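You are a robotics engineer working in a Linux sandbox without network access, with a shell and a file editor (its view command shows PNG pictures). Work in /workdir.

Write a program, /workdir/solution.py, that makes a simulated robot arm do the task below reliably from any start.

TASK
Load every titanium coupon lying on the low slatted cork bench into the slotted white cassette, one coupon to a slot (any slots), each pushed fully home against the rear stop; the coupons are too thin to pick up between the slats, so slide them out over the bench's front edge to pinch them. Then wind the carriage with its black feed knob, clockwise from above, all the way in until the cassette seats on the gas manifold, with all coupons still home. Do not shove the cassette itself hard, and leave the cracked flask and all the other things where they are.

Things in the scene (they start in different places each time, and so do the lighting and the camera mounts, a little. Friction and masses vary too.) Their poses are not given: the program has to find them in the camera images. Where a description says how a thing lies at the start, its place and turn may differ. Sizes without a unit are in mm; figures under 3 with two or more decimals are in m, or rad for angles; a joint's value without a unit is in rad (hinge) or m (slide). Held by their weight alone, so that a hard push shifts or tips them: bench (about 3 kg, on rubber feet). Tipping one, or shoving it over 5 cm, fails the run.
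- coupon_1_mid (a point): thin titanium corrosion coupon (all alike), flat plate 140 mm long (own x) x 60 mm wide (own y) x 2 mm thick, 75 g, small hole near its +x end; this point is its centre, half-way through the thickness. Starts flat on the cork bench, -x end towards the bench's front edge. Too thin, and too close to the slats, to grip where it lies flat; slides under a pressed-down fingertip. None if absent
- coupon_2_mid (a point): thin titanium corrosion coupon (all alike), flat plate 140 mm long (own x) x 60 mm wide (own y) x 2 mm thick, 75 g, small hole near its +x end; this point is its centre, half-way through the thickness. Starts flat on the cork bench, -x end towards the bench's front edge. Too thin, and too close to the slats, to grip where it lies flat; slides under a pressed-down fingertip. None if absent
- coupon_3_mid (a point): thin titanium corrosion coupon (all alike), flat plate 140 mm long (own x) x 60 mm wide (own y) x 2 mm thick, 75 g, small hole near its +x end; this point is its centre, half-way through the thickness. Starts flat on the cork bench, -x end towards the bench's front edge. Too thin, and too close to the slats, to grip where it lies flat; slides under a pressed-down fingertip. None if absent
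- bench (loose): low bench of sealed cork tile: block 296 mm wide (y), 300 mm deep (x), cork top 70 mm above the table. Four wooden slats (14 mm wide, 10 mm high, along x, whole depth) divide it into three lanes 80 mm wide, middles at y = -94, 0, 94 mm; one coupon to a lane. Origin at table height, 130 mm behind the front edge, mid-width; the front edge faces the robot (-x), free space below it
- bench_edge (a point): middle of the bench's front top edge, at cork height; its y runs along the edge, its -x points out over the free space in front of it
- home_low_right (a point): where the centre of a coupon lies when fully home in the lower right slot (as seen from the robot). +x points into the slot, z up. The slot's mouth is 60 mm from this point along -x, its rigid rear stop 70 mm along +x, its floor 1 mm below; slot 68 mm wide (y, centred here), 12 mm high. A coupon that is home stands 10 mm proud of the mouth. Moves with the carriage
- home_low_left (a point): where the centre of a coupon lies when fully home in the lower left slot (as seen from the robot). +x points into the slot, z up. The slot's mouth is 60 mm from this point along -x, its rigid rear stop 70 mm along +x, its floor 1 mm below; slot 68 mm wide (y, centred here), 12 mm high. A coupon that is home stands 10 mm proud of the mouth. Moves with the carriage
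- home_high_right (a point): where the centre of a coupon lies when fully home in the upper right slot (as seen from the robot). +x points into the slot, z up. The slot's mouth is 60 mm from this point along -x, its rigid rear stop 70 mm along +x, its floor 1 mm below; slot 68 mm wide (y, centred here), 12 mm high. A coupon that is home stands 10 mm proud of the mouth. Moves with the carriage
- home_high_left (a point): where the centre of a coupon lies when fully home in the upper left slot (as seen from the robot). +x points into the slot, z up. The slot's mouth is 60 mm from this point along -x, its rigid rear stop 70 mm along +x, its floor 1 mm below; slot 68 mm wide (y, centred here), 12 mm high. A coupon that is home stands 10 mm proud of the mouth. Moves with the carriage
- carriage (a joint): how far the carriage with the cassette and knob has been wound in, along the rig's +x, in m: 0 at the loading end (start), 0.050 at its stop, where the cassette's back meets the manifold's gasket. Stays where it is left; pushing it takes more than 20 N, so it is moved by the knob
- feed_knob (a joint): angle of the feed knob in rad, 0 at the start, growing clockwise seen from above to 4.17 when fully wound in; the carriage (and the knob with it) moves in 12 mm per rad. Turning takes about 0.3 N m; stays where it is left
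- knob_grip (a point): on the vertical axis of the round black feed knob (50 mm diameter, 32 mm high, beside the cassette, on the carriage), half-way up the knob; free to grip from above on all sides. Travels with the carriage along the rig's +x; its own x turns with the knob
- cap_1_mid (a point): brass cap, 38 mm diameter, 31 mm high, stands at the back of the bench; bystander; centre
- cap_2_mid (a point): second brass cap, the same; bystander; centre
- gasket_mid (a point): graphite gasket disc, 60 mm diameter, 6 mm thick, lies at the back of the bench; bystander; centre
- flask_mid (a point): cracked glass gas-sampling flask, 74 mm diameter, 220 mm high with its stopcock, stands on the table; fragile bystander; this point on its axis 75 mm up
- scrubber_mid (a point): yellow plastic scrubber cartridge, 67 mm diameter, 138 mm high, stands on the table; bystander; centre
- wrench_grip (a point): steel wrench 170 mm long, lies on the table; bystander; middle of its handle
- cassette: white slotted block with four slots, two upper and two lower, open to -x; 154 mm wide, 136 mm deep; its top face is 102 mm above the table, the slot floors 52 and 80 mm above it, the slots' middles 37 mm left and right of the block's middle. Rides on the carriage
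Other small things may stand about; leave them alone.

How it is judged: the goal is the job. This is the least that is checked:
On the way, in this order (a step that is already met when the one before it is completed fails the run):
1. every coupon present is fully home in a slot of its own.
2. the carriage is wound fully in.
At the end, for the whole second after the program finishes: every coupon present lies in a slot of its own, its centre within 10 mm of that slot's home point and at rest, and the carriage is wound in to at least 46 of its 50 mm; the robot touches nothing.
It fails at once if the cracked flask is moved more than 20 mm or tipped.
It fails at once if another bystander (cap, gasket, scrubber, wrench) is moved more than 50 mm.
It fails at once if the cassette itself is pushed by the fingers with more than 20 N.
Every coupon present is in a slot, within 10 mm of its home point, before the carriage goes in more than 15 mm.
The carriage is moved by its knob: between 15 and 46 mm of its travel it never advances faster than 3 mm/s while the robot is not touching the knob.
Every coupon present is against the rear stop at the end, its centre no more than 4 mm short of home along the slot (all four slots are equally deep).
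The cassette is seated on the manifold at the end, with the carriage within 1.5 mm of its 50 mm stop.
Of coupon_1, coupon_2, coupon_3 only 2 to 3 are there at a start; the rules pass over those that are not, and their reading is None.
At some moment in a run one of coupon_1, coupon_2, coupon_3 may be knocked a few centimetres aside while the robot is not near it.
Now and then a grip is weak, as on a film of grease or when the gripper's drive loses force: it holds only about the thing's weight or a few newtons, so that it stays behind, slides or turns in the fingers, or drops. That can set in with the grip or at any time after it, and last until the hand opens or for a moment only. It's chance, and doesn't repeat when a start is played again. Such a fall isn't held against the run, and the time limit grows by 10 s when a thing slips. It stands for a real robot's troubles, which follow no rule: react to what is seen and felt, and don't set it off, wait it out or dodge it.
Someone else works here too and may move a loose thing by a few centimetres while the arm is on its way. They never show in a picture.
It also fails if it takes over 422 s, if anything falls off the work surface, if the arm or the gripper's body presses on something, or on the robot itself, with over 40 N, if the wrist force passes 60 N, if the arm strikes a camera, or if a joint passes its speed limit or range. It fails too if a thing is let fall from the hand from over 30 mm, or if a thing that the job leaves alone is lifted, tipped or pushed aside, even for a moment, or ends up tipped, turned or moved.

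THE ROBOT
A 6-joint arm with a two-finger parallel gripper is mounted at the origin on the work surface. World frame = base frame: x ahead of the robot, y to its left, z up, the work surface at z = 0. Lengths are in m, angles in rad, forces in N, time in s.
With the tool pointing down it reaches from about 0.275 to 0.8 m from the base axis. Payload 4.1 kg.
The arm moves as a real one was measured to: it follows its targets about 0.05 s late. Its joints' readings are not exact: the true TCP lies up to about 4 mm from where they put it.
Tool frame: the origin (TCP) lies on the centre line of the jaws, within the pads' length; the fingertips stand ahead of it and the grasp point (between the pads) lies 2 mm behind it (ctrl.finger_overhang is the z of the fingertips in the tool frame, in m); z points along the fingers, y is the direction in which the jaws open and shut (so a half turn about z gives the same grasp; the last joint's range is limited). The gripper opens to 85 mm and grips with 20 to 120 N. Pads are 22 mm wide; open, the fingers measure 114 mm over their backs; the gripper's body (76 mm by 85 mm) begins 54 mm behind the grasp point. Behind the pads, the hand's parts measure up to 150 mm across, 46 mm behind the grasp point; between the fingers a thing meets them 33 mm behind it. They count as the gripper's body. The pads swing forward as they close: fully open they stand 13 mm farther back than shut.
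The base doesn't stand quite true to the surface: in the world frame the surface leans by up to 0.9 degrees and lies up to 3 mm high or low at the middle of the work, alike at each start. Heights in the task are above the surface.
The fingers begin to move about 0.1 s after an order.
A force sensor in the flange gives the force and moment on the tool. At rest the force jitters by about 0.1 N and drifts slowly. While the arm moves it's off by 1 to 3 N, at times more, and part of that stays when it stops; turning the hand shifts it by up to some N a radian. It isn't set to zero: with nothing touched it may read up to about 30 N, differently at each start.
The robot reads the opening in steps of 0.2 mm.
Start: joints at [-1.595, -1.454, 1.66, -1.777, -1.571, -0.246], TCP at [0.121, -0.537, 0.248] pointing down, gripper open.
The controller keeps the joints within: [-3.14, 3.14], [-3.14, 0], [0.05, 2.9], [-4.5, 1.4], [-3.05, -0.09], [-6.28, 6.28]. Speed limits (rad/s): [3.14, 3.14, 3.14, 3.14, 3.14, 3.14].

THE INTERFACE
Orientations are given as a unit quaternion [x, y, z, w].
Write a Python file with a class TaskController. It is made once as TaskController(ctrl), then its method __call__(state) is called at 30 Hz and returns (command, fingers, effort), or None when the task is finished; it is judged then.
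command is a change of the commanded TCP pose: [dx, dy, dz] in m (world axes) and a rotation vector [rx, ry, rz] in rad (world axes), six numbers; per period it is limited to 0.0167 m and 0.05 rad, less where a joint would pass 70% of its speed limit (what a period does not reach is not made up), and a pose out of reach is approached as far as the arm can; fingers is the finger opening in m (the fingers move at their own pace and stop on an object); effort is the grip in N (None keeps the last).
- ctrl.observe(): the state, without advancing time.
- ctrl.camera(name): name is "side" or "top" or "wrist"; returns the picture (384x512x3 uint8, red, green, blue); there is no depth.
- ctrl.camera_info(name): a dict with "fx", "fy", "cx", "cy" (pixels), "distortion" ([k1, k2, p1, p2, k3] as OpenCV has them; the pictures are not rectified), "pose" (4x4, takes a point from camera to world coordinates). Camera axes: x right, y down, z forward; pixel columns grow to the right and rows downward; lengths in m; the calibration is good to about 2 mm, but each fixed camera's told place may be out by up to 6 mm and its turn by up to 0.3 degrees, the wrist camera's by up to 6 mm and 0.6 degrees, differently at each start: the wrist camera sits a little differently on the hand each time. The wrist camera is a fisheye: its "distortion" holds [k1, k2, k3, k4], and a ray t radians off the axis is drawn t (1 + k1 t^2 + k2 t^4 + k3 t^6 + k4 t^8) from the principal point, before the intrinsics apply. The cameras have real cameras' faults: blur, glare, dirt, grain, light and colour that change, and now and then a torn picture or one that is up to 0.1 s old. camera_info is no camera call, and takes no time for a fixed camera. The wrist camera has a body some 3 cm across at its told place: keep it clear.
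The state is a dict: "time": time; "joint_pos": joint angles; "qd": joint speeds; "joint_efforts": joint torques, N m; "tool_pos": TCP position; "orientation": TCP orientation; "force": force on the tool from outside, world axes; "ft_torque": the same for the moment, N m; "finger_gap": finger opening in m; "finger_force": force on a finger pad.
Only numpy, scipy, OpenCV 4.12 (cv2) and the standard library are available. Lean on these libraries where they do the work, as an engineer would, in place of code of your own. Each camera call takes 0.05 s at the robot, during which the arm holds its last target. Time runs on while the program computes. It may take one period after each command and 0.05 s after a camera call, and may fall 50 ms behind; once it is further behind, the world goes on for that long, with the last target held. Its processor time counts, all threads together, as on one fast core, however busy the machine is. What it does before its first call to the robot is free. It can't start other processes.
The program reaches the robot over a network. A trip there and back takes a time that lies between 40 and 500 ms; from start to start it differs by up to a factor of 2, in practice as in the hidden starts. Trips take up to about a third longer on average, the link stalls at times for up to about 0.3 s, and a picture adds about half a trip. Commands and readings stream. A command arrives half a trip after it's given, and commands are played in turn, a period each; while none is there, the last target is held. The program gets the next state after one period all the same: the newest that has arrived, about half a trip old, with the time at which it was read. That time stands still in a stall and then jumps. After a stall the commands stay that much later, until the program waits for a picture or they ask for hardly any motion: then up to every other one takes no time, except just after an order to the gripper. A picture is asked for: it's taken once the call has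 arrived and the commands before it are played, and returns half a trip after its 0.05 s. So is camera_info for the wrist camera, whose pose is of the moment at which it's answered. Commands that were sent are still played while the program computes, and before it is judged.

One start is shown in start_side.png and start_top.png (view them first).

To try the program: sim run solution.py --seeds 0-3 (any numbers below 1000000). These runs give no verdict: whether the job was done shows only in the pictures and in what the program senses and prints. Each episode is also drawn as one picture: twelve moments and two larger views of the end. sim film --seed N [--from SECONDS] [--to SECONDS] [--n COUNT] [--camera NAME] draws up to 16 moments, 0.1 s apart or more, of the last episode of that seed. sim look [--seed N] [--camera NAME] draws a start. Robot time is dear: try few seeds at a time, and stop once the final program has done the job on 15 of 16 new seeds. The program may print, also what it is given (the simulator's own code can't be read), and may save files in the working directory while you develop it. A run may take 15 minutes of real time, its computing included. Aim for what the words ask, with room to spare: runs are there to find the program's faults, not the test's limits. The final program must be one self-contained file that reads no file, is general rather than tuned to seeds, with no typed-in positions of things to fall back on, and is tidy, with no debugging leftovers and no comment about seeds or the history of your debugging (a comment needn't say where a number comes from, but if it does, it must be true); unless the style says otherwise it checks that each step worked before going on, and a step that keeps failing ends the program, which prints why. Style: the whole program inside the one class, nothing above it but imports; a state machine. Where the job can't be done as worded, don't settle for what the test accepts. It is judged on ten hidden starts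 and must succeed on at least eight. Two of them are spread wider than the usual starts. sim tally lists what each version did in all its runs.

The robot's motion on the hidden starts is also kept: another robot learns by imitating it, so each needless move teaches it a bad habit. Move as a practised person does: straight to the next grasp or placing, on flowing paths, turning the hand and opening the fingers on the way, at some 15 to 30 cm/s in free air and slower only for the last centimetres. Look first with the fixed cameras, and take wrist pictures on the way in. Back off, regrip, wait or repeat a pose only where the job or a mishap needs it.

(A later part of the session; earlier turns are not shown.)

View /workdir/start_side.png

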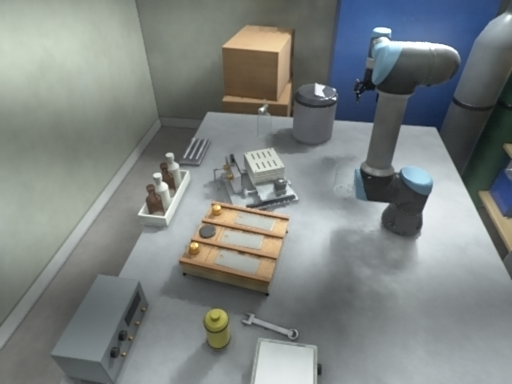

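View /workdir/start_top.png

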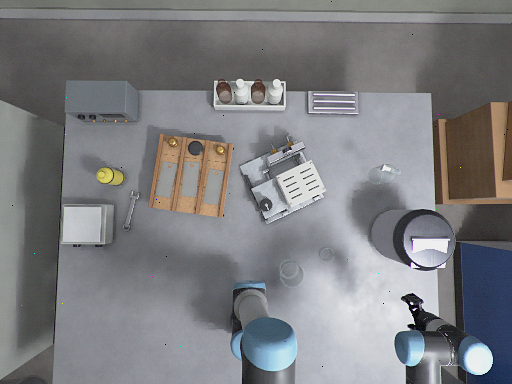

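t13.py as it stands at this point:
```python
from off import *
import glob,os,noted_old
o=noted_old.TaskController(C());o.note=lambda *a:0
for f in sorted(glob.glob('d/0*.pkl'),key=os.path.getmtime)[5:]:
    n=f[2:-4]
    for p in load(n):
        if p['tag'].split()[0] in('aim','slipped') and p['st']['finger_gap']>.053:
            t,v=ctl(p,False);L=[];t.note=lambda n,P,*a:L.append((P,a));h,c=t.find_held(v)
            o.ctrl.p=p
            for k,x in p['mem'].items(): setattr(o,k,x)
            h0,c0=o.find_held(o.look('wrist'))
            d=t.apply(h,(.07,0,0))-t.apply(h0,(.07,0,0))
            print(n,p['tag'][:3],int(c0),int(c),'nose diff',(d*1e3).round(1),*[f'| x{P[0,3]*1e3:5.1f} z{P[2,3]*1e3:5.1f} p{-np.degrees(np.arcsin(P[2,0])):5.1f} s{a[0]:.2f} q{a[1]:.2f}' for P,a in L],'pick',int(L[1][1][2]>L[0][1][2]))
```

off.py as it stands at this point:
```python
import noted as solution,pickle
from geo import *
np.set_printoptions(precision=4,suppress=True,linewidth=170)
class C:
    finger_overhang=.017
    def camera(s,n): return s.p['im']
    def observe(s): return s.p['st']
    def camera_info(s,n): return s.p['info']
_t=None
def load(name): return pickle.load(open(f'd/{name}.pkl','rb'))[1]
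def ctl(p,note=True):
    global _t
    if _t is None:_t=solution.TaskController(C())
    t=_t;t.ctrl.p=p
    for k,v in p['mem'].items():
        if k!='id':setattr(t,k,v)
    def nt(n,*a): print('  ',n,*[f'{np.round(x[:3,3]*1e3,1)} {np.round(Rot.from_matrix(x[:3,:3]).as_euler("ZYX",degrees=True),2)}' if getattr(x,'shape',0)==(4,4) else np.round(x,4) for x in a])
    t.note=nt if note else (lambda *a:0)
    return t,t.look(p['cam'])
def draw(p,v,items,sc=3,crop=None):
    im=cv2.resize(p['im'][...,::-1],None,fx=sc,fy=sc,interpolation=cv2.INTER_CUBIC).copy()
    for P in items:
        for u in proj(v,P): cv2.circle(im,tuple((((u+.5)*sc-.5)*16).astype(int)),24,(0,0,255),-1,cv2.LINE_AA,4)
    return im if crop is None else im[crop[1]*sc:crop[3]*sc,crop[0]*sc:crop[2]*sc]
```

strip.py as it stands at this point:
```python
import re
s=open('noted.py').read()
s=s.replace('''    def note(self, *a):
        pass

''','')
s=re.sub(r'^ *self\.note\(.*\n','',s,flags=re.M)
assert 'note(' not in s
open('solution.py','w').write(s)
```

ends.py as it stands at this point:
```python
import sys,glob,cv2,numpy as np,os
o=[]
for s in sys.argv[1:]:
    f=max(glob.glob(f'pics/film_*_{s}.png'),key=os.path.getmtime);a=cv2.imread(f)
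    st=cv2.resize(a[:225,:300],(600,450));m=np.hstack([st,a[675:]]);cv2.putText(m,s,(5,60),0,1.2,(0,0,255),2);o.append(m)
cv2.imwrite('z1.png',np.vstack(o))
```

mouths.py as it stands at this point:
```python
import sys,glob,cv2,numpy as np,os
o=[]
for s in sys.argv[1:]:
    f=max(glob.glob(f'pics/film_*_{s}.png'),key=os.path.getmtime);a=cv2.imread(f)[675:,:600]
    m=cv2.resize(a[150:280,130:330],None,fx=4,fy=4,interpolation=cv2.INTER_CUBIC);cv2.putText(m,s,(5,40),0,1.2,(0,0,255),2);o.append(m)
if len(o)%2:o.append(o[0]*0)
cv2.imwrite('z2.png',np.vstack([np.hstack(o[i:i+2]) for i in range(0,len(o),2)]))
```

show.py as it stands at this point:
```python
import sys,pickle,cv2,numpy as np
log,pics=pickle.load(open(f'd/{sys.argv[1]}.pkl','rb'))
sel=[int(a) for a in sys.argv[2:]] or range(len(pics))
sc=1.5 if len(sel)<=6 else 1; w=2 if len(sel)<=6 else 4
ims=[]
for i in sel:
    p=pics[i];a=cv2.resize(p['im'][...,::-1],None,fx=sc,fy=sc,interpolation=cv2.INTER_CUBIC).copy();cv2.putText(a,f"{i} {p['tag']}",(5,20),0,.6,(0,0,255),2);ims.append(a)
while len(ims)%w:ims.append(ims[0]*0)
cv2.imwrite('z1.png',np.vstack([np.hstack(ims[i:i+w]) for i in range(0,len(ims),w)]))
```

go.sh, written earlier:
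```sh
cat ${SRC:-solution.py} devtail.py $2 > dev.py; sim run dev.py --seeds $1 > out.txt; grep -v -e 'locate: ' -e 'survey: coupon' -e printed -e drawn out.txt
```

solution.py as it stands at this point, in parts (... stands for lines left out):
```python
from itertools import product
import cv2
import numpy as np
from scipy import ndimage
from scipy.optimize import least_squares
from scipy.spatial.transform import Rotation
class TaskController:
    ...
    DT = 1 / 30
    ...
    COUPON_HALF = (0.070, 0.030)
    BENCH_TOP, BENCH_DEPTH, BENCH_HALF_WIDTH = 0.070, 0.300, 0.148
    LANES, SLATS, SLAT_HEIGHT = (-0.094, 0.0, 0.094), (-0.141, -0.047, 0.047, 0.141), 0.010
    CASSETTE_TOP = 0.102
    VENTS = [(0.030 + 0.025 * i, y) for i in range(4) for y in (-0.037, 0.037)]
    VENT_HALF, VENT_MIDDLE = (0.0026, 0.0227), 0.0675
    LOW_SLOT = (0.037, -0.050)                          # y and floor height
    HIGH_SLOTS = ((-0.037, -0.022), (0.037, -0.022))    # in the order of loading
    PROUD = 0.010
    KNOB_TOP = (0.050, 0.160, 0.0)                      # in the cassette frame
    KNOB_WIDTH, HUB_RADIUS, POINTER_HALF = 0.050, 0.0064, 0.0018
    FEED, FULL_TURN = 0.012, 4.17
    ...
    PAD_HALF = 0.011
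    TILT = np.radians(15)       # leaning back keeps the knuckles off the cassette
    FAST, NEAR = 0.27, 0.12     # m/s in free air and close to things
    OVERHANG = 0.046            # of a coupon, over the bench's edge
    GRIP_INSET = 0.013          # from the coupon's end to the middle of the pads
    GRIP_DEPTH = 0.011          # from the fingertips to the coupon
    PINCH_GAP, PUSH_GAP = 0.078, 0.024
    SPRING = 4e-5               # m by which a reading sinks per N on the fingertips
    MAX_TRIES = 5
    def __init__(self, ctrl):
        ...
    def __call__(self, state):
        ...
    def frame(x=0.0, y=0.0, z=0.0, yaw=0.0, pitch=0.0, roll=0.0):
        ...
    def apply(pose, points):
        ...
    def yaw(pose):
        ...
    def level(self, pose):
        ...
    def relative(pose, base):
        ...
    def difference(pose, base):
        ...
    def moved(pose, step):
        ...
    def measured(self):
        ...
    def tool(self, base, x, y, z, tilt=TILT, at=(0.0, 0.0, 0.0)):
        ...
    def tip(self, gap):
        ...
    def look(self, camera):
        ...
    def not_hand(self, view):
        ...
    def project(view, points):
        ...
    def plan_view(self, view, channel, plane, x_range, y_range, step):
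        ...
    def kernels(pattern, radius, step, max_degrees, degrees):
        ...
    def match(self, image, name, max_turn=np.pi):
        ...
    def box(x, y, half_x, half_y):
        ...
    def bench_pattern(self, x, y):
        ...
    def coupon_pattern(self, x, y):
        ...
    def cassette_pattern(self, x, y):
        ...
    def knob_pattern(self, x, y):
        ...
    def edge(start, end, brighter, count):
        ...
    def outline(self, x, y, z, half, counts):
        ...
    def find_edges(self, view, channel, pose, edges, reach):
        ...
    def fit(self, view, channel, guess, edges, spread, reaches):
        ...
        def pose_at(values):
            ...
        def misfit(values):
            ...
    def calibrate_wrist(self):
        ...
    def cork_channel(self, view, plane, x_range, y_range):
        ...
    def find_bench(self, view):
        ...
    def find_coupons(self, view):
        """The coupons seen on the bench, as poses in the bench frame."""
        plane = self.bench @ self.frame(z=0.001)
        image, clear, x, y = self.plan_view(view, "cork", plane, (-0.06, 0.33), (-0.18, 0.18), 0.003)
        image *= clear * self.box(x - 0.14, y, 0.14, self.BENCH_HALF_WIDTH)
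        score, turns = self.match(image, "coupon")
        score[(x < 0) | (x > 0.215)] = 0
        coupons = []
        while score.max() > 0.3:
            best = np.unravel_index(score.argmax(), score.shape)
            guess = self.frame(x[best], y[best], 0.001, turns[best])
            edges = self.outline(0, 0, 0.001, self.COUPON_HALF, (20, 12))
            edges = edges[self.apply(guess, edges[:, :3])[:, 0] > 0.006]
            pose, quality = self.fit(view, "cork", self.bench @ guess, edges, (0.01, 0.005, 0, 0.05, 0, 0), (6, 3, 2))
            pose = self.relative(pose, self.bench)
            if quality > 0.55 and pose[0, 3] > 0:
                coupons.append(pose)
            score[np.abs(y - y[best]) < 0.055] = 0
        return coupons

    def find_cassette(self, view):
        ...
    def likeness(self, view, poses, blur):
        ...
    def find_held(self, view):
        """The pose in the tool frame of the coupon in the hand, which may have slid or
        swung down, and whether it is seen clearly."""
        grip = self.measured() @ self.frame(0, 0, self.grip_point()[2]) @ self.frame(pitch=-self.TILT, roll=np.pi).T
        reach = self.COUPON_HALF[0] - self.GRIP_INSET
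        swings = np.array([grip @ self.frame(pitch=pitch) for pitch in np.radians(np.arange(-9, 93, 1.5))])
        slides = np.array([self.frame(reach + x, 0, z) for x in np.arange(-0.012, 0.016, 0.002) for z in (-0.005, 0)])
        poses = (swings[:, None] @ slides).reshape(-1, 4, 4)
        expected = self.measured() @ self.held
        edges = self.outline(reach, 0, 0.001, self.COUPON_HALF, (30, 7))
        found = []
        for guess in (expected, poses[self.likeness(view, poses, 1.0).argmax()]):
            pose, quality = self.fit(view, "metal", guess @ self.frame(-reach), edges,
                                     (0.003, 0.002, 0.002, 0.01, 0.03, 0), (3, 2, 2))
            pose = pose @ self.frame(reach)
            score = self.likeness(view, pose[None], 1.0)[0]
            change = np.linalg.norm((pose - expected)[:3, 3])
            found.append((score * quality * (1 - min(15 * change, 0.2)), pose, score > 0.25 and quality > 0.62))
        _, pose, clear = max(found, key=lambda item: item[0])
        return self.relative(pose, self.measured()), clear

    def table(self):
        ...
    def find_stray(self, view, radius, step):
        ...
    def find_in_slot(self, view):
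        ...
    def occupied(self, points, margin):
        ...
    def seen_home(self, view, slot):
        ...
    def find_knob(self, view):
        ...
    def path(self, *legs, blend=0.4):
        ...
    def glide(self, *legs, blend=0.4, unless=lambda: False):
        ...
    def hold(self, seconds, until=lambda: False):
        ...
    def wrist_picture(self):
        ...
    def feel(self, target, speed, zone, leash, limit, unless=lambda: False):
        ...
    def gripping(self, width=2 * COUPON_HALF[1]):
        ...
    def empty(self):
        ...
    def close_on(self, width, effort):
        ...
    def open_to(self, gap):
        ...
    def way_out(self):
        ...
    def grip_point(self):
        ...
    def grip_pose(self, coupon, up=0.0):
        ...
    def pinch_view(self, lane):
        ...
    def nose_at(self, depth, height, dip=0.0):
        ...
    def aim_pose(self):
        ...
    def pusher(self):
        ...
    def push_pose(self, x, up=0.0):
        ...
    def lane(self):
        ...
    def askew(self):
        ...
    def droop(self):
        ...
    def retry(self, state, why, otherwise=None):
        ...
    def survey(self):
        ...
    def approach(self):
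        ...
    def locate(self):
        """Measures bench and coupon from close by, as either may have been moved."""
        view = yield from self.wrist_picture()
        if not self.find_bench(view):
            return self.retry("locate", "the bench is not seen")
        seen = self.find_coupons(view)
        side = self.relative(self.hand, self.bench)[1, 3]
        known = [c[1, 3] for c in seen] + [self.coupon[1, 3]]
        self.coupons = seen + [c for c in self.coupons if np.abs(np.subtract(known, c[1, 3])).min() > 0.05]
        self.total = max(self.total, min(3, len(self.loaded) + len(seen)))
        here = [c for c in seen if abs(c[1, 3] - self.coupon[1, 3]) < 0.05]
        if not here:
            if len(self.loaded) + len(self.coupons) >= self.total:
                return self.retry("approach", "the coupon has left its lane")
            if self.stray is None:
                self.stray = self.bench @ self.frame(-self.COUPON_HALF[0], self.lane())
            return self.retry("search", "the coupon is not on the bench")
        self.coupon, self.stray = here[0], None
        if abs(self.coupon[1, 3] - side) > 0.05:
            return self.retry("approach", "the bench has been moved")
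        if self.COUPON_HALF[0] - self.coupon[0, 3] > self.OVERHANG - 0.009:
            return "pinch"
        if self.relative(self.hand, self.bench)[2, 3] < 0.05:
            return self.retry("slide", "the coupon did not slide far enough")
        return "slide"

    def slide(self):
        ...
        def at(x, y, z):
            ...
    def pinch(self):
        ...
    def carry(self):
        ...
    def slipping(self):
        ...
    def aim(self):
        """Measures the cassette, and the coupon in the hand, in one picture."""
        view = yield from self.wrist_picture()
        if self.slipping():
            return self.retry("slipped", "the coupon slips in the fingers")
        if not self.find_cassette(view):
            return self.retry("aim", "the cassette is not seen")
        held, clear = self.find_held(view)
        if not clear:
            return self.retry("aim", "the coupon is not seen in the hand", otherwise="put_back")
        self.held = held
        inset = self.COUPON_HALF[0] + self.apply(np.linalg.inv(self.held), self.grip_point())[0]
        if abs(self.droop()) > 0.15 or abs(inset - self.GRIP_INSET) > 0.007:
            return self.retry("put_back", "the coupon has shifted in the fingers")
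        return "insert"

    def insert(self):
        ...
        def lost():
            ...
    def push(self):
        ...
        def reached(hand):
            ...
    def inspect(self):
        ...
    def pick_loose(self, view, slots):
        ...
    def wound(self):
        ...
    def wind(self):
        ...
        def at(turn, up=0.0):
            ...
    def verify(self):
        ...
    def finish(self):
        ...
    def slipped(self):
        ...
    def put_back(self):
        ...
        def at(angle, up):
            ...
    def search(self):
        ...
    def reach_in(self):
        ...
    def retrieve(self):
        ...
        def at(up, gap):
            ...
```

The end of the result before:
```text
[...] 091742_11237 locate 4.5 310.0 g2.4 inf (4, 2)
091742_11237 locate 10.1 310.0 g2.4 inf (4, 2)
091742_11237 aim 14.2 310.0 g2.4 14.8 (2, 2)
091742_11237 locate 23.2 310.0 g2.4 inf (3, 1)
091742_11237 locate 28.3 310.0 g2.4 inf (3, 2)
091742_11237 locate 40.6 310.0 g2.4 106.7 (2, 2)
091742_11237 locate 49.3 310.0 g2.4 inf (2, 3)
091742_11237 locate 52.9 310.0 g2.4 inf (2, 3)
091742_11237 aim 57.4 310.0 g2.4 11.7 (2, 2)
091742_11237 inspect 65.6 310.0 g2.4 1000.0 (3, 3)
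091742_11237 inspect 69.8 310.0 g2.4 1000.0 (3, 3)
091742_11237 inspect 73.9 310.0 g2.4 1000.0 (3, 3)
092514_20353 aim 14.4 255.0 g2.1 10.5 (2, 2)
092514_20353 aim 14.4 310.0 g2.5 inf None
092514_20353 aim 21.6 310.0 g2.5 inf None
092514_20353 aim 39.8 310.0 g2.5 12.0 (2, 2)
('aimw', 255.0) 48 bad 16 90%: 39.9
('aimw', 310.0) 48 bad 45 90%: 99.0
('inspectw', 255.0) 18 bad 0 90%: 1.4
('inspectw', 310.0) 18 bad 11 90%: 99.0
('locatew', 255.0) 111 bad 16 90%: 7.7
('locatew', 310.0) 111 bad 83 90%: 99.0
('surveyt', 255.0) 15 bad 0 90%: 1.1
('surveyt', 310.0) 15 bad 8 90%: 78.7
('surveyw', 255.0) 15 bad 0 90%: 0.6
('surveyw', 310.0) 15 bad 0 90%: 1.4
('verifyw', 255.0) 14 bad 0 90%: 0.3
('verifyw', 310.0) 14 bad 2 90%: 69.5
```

```bash
cd /workdir && for s in $(seq 200 289); do f=$(sim look --seed $s --camera wrist | grep -o '/workdir[^ ]*png'); mv $f looks/w2_$s.png; done; python3 -c "
import cv2,glob,numpy as np
r=sorted((int(np.median(cv2.imread(f)[100:250,150:400])),f[9:12]) for f in glob.glob('looks/w2_*'))
print(cv2.imread('looks/w2_200.png').shape,[a for a,b in r],r[-6:])"
```

```text
(384, 512, 3) [77, 79, 84, 85, 86, 87, 88, 89, 92, 92, 92, 94, 96, 97, 97, 98, 100, 101, 103, 104, 105, 107, 107, 108, 109, 112, 114, 114, 115, 115, 116, 119, 120, 124, 125, 126, 129, 131, 133, 134, 136, 139, 140, 140, 140, 141, 142, 142, 143, 144, 144, 146, 147, 147, 147, 150, 150, 151, 152, 152, 152, 152, 154, 154, 154, 155, 155, 157, 157, 161, 162, 164, 165, 169, 170, 171, 172, 173, 175, 176, 180, 183, 184, 188, 190, 191, 192, 206, 216, 230] [(190, '219'), (191, '218'), (192, '200'), (206, '213'), (216, '271'), (230, '214')]
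```

```bash
cd /workdir && python3 - <<'E'
s=open('noted.py').read()
def r(a,b):
    global s
    assert s.count(a)==1,(s.count(a),a)
    s=s.replace(a,b)
r('''        reach = self.COUPON_HALF[0] - self.GRIP_INSET
        swings''','''        for u, v in self.VENTS:     # a vent's edge is easily taken for the nose
            rim = self.outline(u, v, 0, np.add(self.VENT_HALF, 0.004), (2, 4))[:, :3]
            pixels = self.project(view, self.apply(self.cassette, rim))
            cv2.fillConvexPoly(view["clear"], cv2.convexHull(pixels.round().astype(np.int32)), 0.0)
        reach = self.COUPON_HALF[0] - self.GRIP_INSET
        swings''')
r('''        if not clear:
            return self.retry("aim", "the coupon is not seen in the hand", otherwise="put_back")
        self.held = held
''','''        if clear:
            self.held = held
        elif self.tries.get("the coupon is not seen in the hand", 0) < 2:
            # If a second picture and a fresh pinch don't help, the pose known from the pinch must do.
            return self.retry("aim", "the coupon is not seen in the hand", otherwise="put_back")
''')
open('noted.py','w').write(s)
E
python3 t13.py | awk '{print $1,$2,$3,$4,$5,$6,$7,$8,$9,$10}' | grep -v -E '\[ ?-?0\.[0-3]? +-?0\.[0-3]? +-?0\.[0-3]? ?\]'; python3 t15.py 215 255
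```

```text
083658_8984 locate 6.0 255.0 g2.2 inf (4, 3)
083658_8984 locate 11.6 255.0 g2.2 inf (4, 2)
083658_8984 locate 30.7 255.0 g2.2 inf (3, 2)
083658_8984 aim 35.2 255.0 g2.2 2.5 (2, 2)
084614_21424 locate 5.4 255.0 g2.1 inf (3, 2)
084614_21424 locate 14.5 255.0 g2.1 inf (3, 1)
084614_21424 locate 31.8 255.0 g2.1 inf (2, 1)
084614_26326 locate 32.1 255.0 g2.5 2.8 (2, 2)
084614_26326 aim 36.1 255.0 g2.5 2.5 (2, 2)
084928_25262 locate 12.4 215.0 g2.5 inf (4, 3)
084928_25262 locate 12.4 255.0 g3.0 inf (4, 3)
084928_25262 locate 32.2 255.0 g3.0 2.9 (4, 4)
084928_22798 aim 35.5 255.0 g1.9 inf None
084928_22798 aim 54.4 255.0 g1.9 2.7 (2, 2)
084928_22798 locate 86.5 255.0 g1.9 inf (2, 1)
084928_22798 locate 91.7 255.0 g1.9 7.5 (2, 2)
084928_22798 locate 95.7 255.0 g1.9 9.4 (2, 2)
084928_22798 locate 112.5 215.0 g1.6 8.0 (2, 2)
084928_22798 locate 112.5 255.0 g1.9 7.7 (2, 2)
084928_22798 aim 116.4 255.0 g1.9 inf None
085316_15450 locate 40.9 215.0 g1.9 3.5 (3, 3)
085316_15450 locate 45.1 255.0 g2.3 inf (3, 2)
085542_12914 aim 64.5 255.0 g1.6 inf None
085542_12914 aim 98.4 255.0 g1.6 inf None
085542_12914 locate 114.2 255.0 g1.6 inf (2, 3)
085542_12914 aim 118.8 215.0 g1.4 inf None
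085542_12914 aim 118.8 255.0 g1.6 inf None
090538_15450 locate 44.0 215.0 g2.0 3.7 (3, 3)
090538_15450 locate 84.0 255.0 g2.3 3.5 (2, 2)
('aimw', 215.0) 48 bad 1 90%: 1.3
('aimw', 255.0) 48 bad 8 90%: 31.6
('inspectw', 215.0) 18 bad 0 90%: 0.8
('inspectw', 255.0) 18 bad 0 90%: 1.4
('locatew', 215.0) 111 bad 4 90%: 0.9
('locatew', 255.0) 111 bad 16 90%: 7.7
('surveyt', 215.0) 15 bad 0 90%: 0.5
('surveyt', 255.0) 15 bad 0 90%: 1.1
('surveyw', 215.0) 15 bad 0 90%: 0.1
('surveyw', 255.0) 15 bad 0 90%: 0.6
('verifyw', 215.0) 14 bad 0 90%: 0.1
('verifyw', 255.0) 14 bad 0 90%: 0.3
```

```bash
cd /workdir && python3 - <<'E'
from off import *
import glob,os
Q=[]
for f in sorted(glob.glob('d/0*.pkl'),key=os.path.getmtime)[5:]:
    for p in load(f[2:-4]):
        if p['tag'].startswith('locate'):
            t,v=ctl(p,False);t.find_bench(v);t.note=lambda n,P,s,q:Q.append((round(q,2),round(float(s),2),int(P[0,3]*1e3),int(P[1,3]*1e3),int(t.lane()*1e3),f[2:-4],p['tag']));t.find_coupons(v)
print(len(Q));[print(q) for q in sorted(Q)[:8]]
E
python3 t1.py 2>/dev/null | head -0; python3 - <<'E'
from off import *
import noted
class C2(C):
    def camera(s,n): return s.im
    def observe(s): return load('093351_11044')[0]['st']
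    def camera_info(s,n): return TOP
c=C2();t=noted.TaskController(c);Q=[]
for sd in range(64):
    c.im=cv2.imread(f'looks/top_{sd}.png')[...,::-1];t.bench=t.cassette=None;t.note=lambda *a:0
    v=t.look('top');assert t.find_bench(v) and t.find_cassette(v);t.note=lambda n,P,s,q:Q.append(round(q,2));assert len(t.find_coupons(v)) in(2,3)
print(len(Q),sorted(Q)[:8])
E
```

```text
247
(np.float64(0.66), 0.67, 134, -7, -94, '084928_25262', 'locate 12.4')
(np.float64(0.69), 0.67, 134, -7, -94, '084928_25262', 'locate 32.2')
(np.float64(0.89), 0.73, 91, 89, 0, '084614_32368', 'locate 5.5')
(np.float64(0.89), 0.84, 97, -1, -94, '093351_11044', 'locate 9.0')
(np.float64(0.92), 0.83, 96, 0, -94, '093351_11044', 'locate 4.3')
(np.float64(0.92), 0.84, 97, -1, -94, '093351_11044', 'locate 12.9')
(np.float64(0.94), 0.64, 92, 91, 0, '084928_25262', 'locate 51.1')
(np.float64(0.94), 0.7, 92, 89, 0, '084614_32368', 'locate 11.3')
163 [np.float64(0.94), np.float64(0.95), np.float64(0.95), np.float64(0.97), np.float64(0.97), np.float64(0.98), np.float64(0.98), np.float64(0.98)]
```

```bash
cd /workdir && python3 - <<'E'
s=open('noted.py').read()
def r(a,b):
    global s
    assert s.count(a)==1,(s.count(a),a)
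    s=s.replace(a,b)
r("if quality > 0.55 and pose[0, 3] > 0:","if quality > 0.62 and pose[0, 3] > 0:")
r('''self.retry("approach", "the coupon has left its lane")''','''self.retry("locate", "the coupon is not seen in its lane", otherwise="approach")''')
r('''self.retry("search", "the coupon is not on the bench")''','''self.retry("locate", "the coupon is not seen on the bench", otherwise="search")''')
open('noted.py','w').write(s)
E
python3 strip.py; awk 'length>120' solution.py; md5sum solution.py; sim run solution.py --seeds 120,214,124-125 | grep -v -e drawn -e printed; sim tally | tail -1; python3 ends.py 120 214 124 125; python3 mouths.py 120 214 124 125
```

View /workdir/z1.png

View /workdir/z2.png

```text
7dec4e83d62da0633899ed846de89415  solution.py
seed 120: ran (51.45 s, 1.7 s of it while the program computed)
  peaks (forces smoothed over 0.04 s; joint_speed as a share of its limit): {'wrist_N': 15.59, 'joint_speed': 0.41}
    45.6 s: a coupon does not look home.
    Done: 2 coupons home, carriage in by 49.9 mm.
seed 214: ran (24.2 s, 9.36 s of it while the program computed)
  peaks (forces smoothed over 0.04 s; joint_speed as a share of its limit): {'wrist_N': 4.23, 'joint_speed': 0.69}
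    4.6 s: the coupon is not seen on the bench.
    5.2 s: the coupon is not seen on the bench.
    6.9 s: the lost coupon is not seen.
    8.7 s: the lost coupon is not seen.
    10.8 s: the lost coupon is not seen.
    13.4 s: the lost coupon is not seen.
    Giving up: the lost coupon is not seen.
seed 124: ran (65.59 s, 2.08 s of it while the program computed)
  peaks (forces smoothed over 0.04 s; joint_speed as a share of its limit): {'wrist_N': 48.63, 'joint_speed': 0.43}; upsets: ['coupon_3 knocked at 27.4 s']
    45.4 s: a coupon does not look home.
    47.0 s: the coupon is not felt against the rear stop.
    Done: 2 coupons home, carriage in by 62.1 mm.
seed 125: ran (54.06 s, 1.32 s of it while the program computed)
  peaks (forces smoothed over 0.04 s; joint_speed as a share of its limit): {'wrist_N': 21.43, 'joint_speed': 0.46}
    47.9 s: a coupon does not look home.
    Done: 2 coupons home, carriage in by 49.9 mm.
4 run
version 24, solution.py as it stands: 4 runs, on seeds 120,124-125,214; peak wrist force 49 N, highest fall 1 mm, largest shift of a thing to be left alone 0 mm
```

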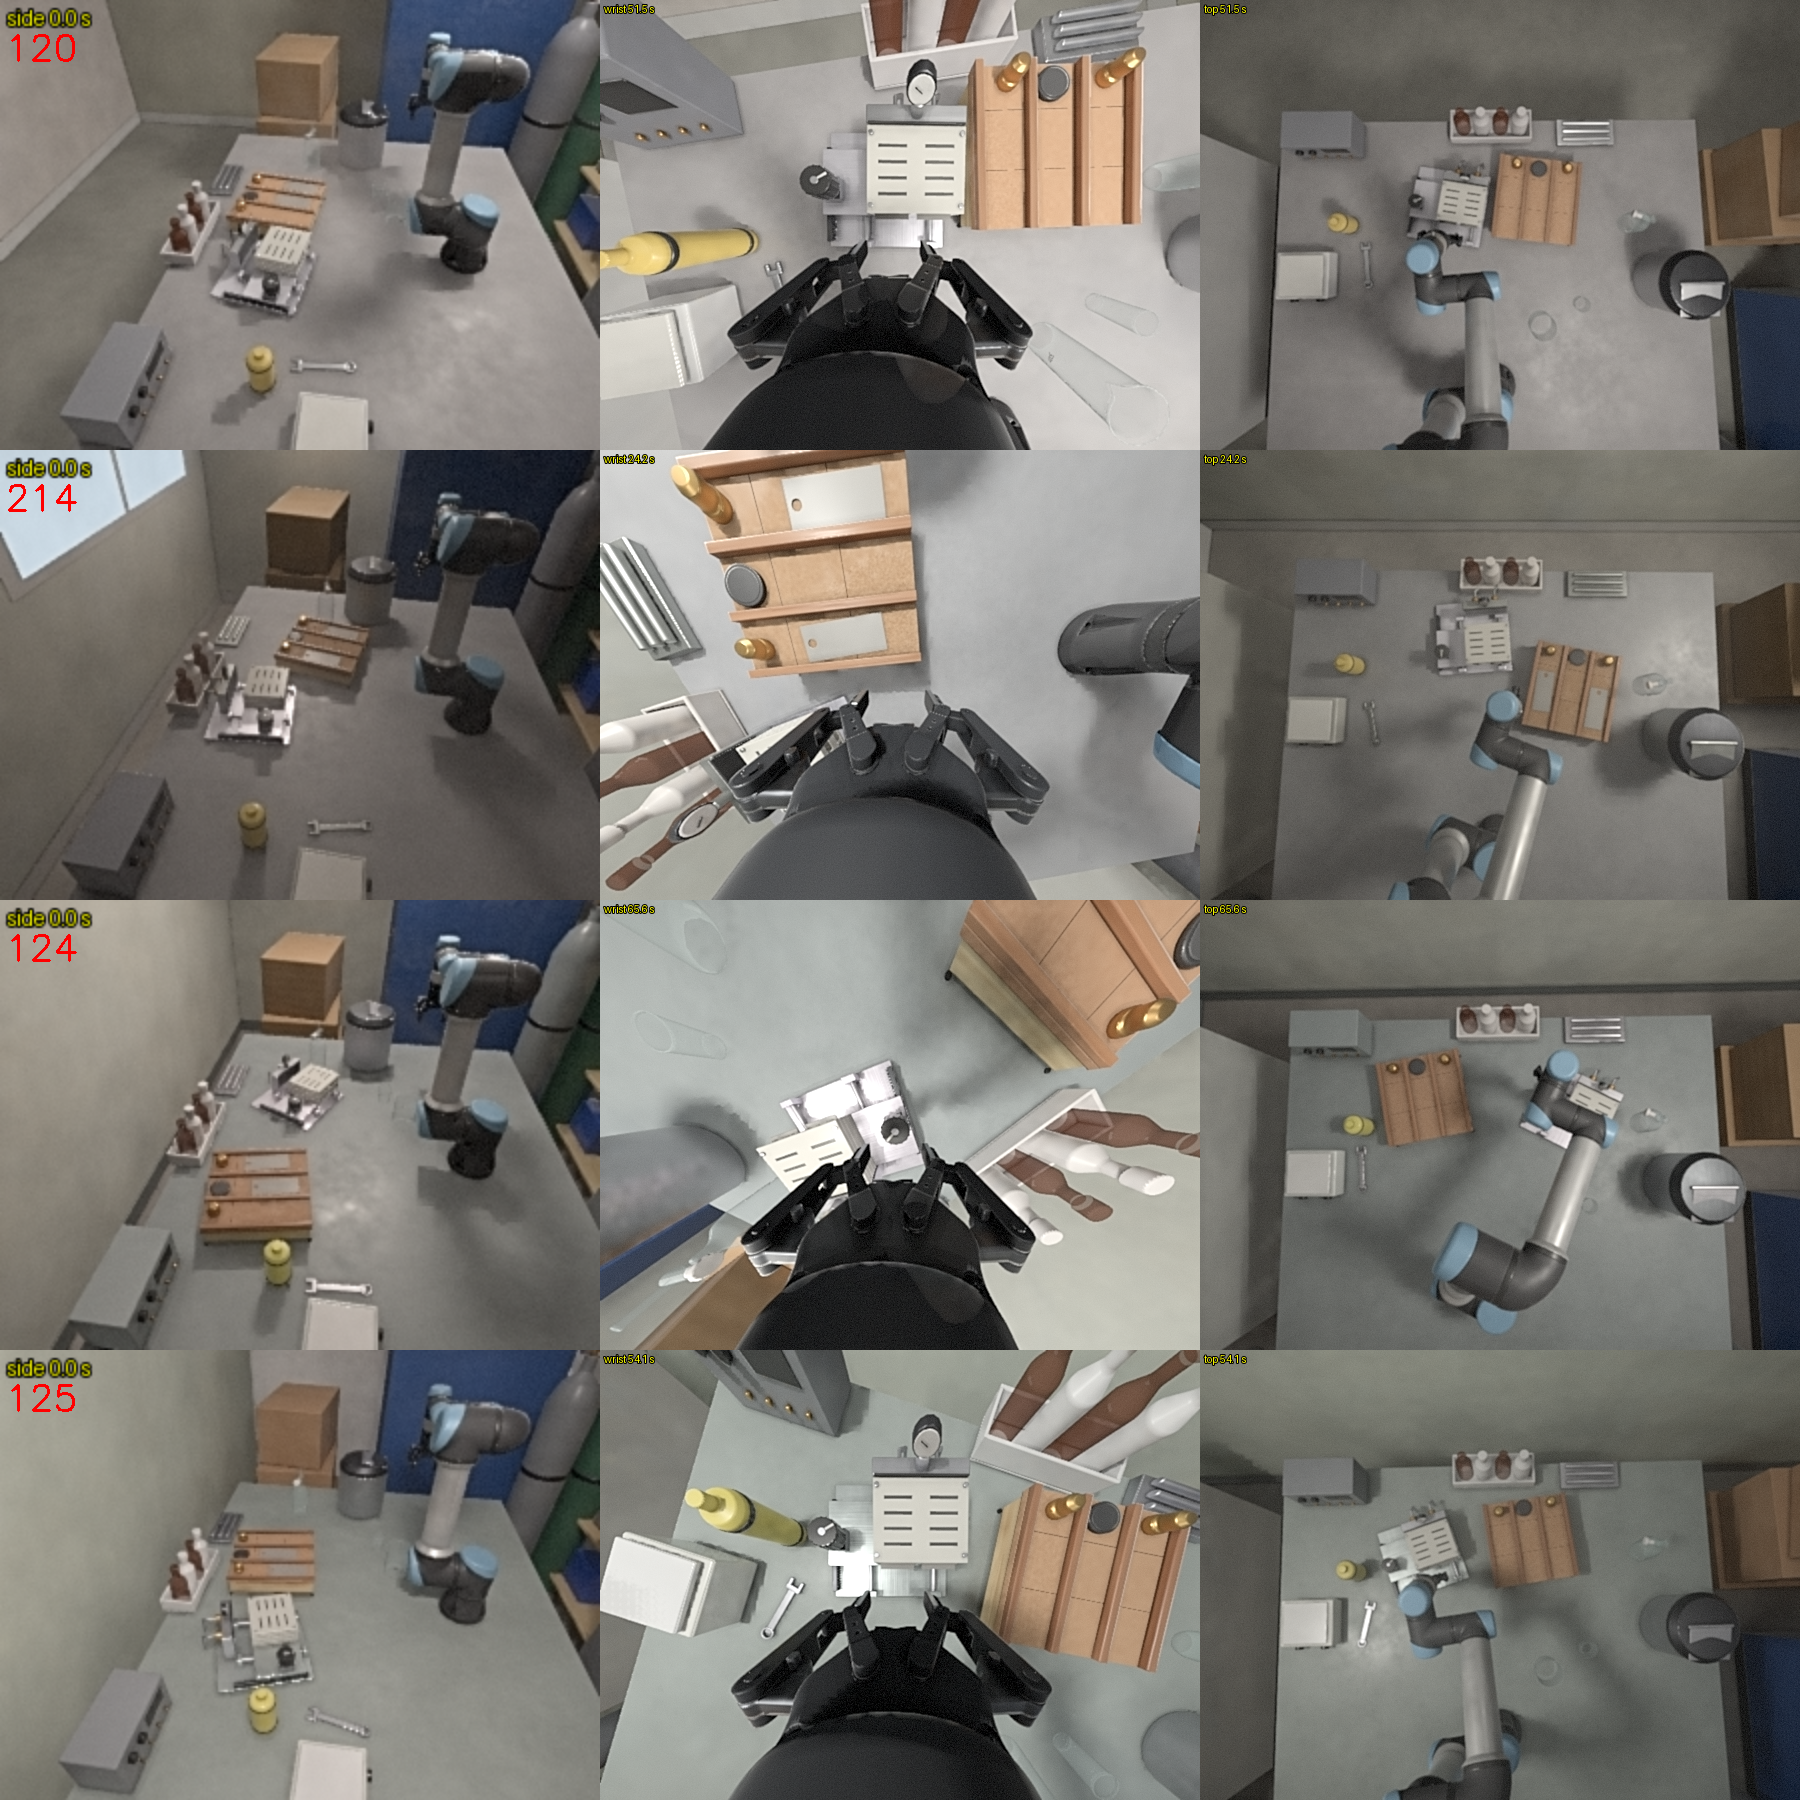

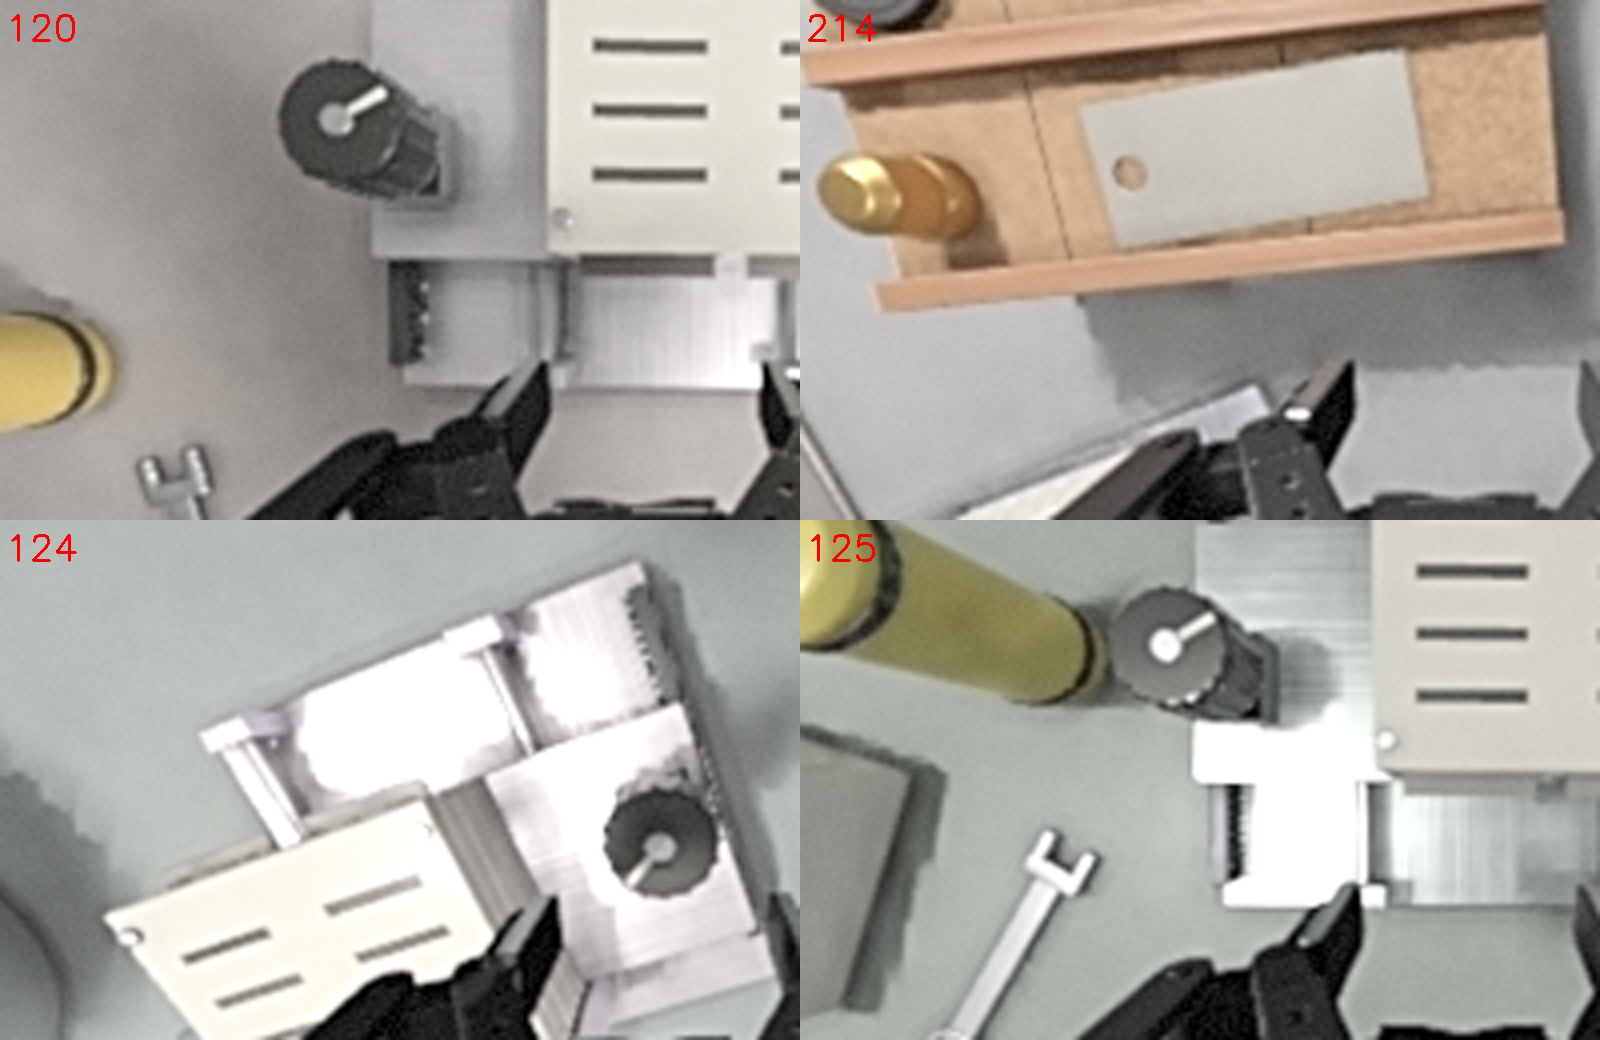

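```bash
cd /workdir && f=$(sim film --seed 124 --camera wrist --from 44.8 --to 52.3 --n 16 | awk '{print $2}'); cp $f z2.png; SRC=noted.py sh go.sh 214 x4.py >/dev/null; cat out.txt; python3 show.py $(awk '/ id /{print $2}' out.txt) 0 2
```

View /workdir/z2.png

View /workdir/z1.png

```text
seed 214: ran (6.9 s, 1.05 s of it while the program computed)
  peaks (forces smoothed over 0.04 s; joint_speed as a share of its limit): {'wrist_N': 2.69, 'joint_speed': 0.21}
  printed:
    id 095408_25782
      0.3 survey: bench [ 368.  -227.7   70. ] [-10.88   0.     0.  ] 0.8205 1.0000
      0.3 survey: cassette [605.9  34.8 102. ] [4.73 0.   0.  ] 0.2431 1.0000
      0.3 survey: coupon [127.2  95.7   1. ] [3.51 0.   0.  ] 0.8084 1.0000
      0.3 survey: coupon [105.  -92.1   1. ] [0.36 0.   0.  ] 0.7988 1.0000
      4.5 locate: bench [ 368.8 -229.7   66.9] [-9.78  0.06 -0.06] 0.6852 0.9740
      4.5 locate: coupon [128.9  95.6   1. ] [3.4 0.  0. ] 0.8143 0.9375
      4.5 locate: coupon [105.4 -92.5   1. ] [0.43 0.   0.  ] 0.6569 0.5625
    4.5 s: the coupon is not seen on the bench.
      5.2 locate: bench [ 368.8 -229.7   67.1] [-9.76  0.11 -0.09] 0.7108 0.9610
      5.2 locate: coupon [128.8  95.5   1. ] [3.42 0.   0.  ] 0.8187 0.9062
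      5.2 locate: coupon [105.2 -92.5   1. ] [0.48 0.   0.  ] 0.6715 0.5781
    5.2 s: the coupon is not seen on the bench.
seed 214 drawn, picture: /workdir/pics/film_62_214.png
1 run
```

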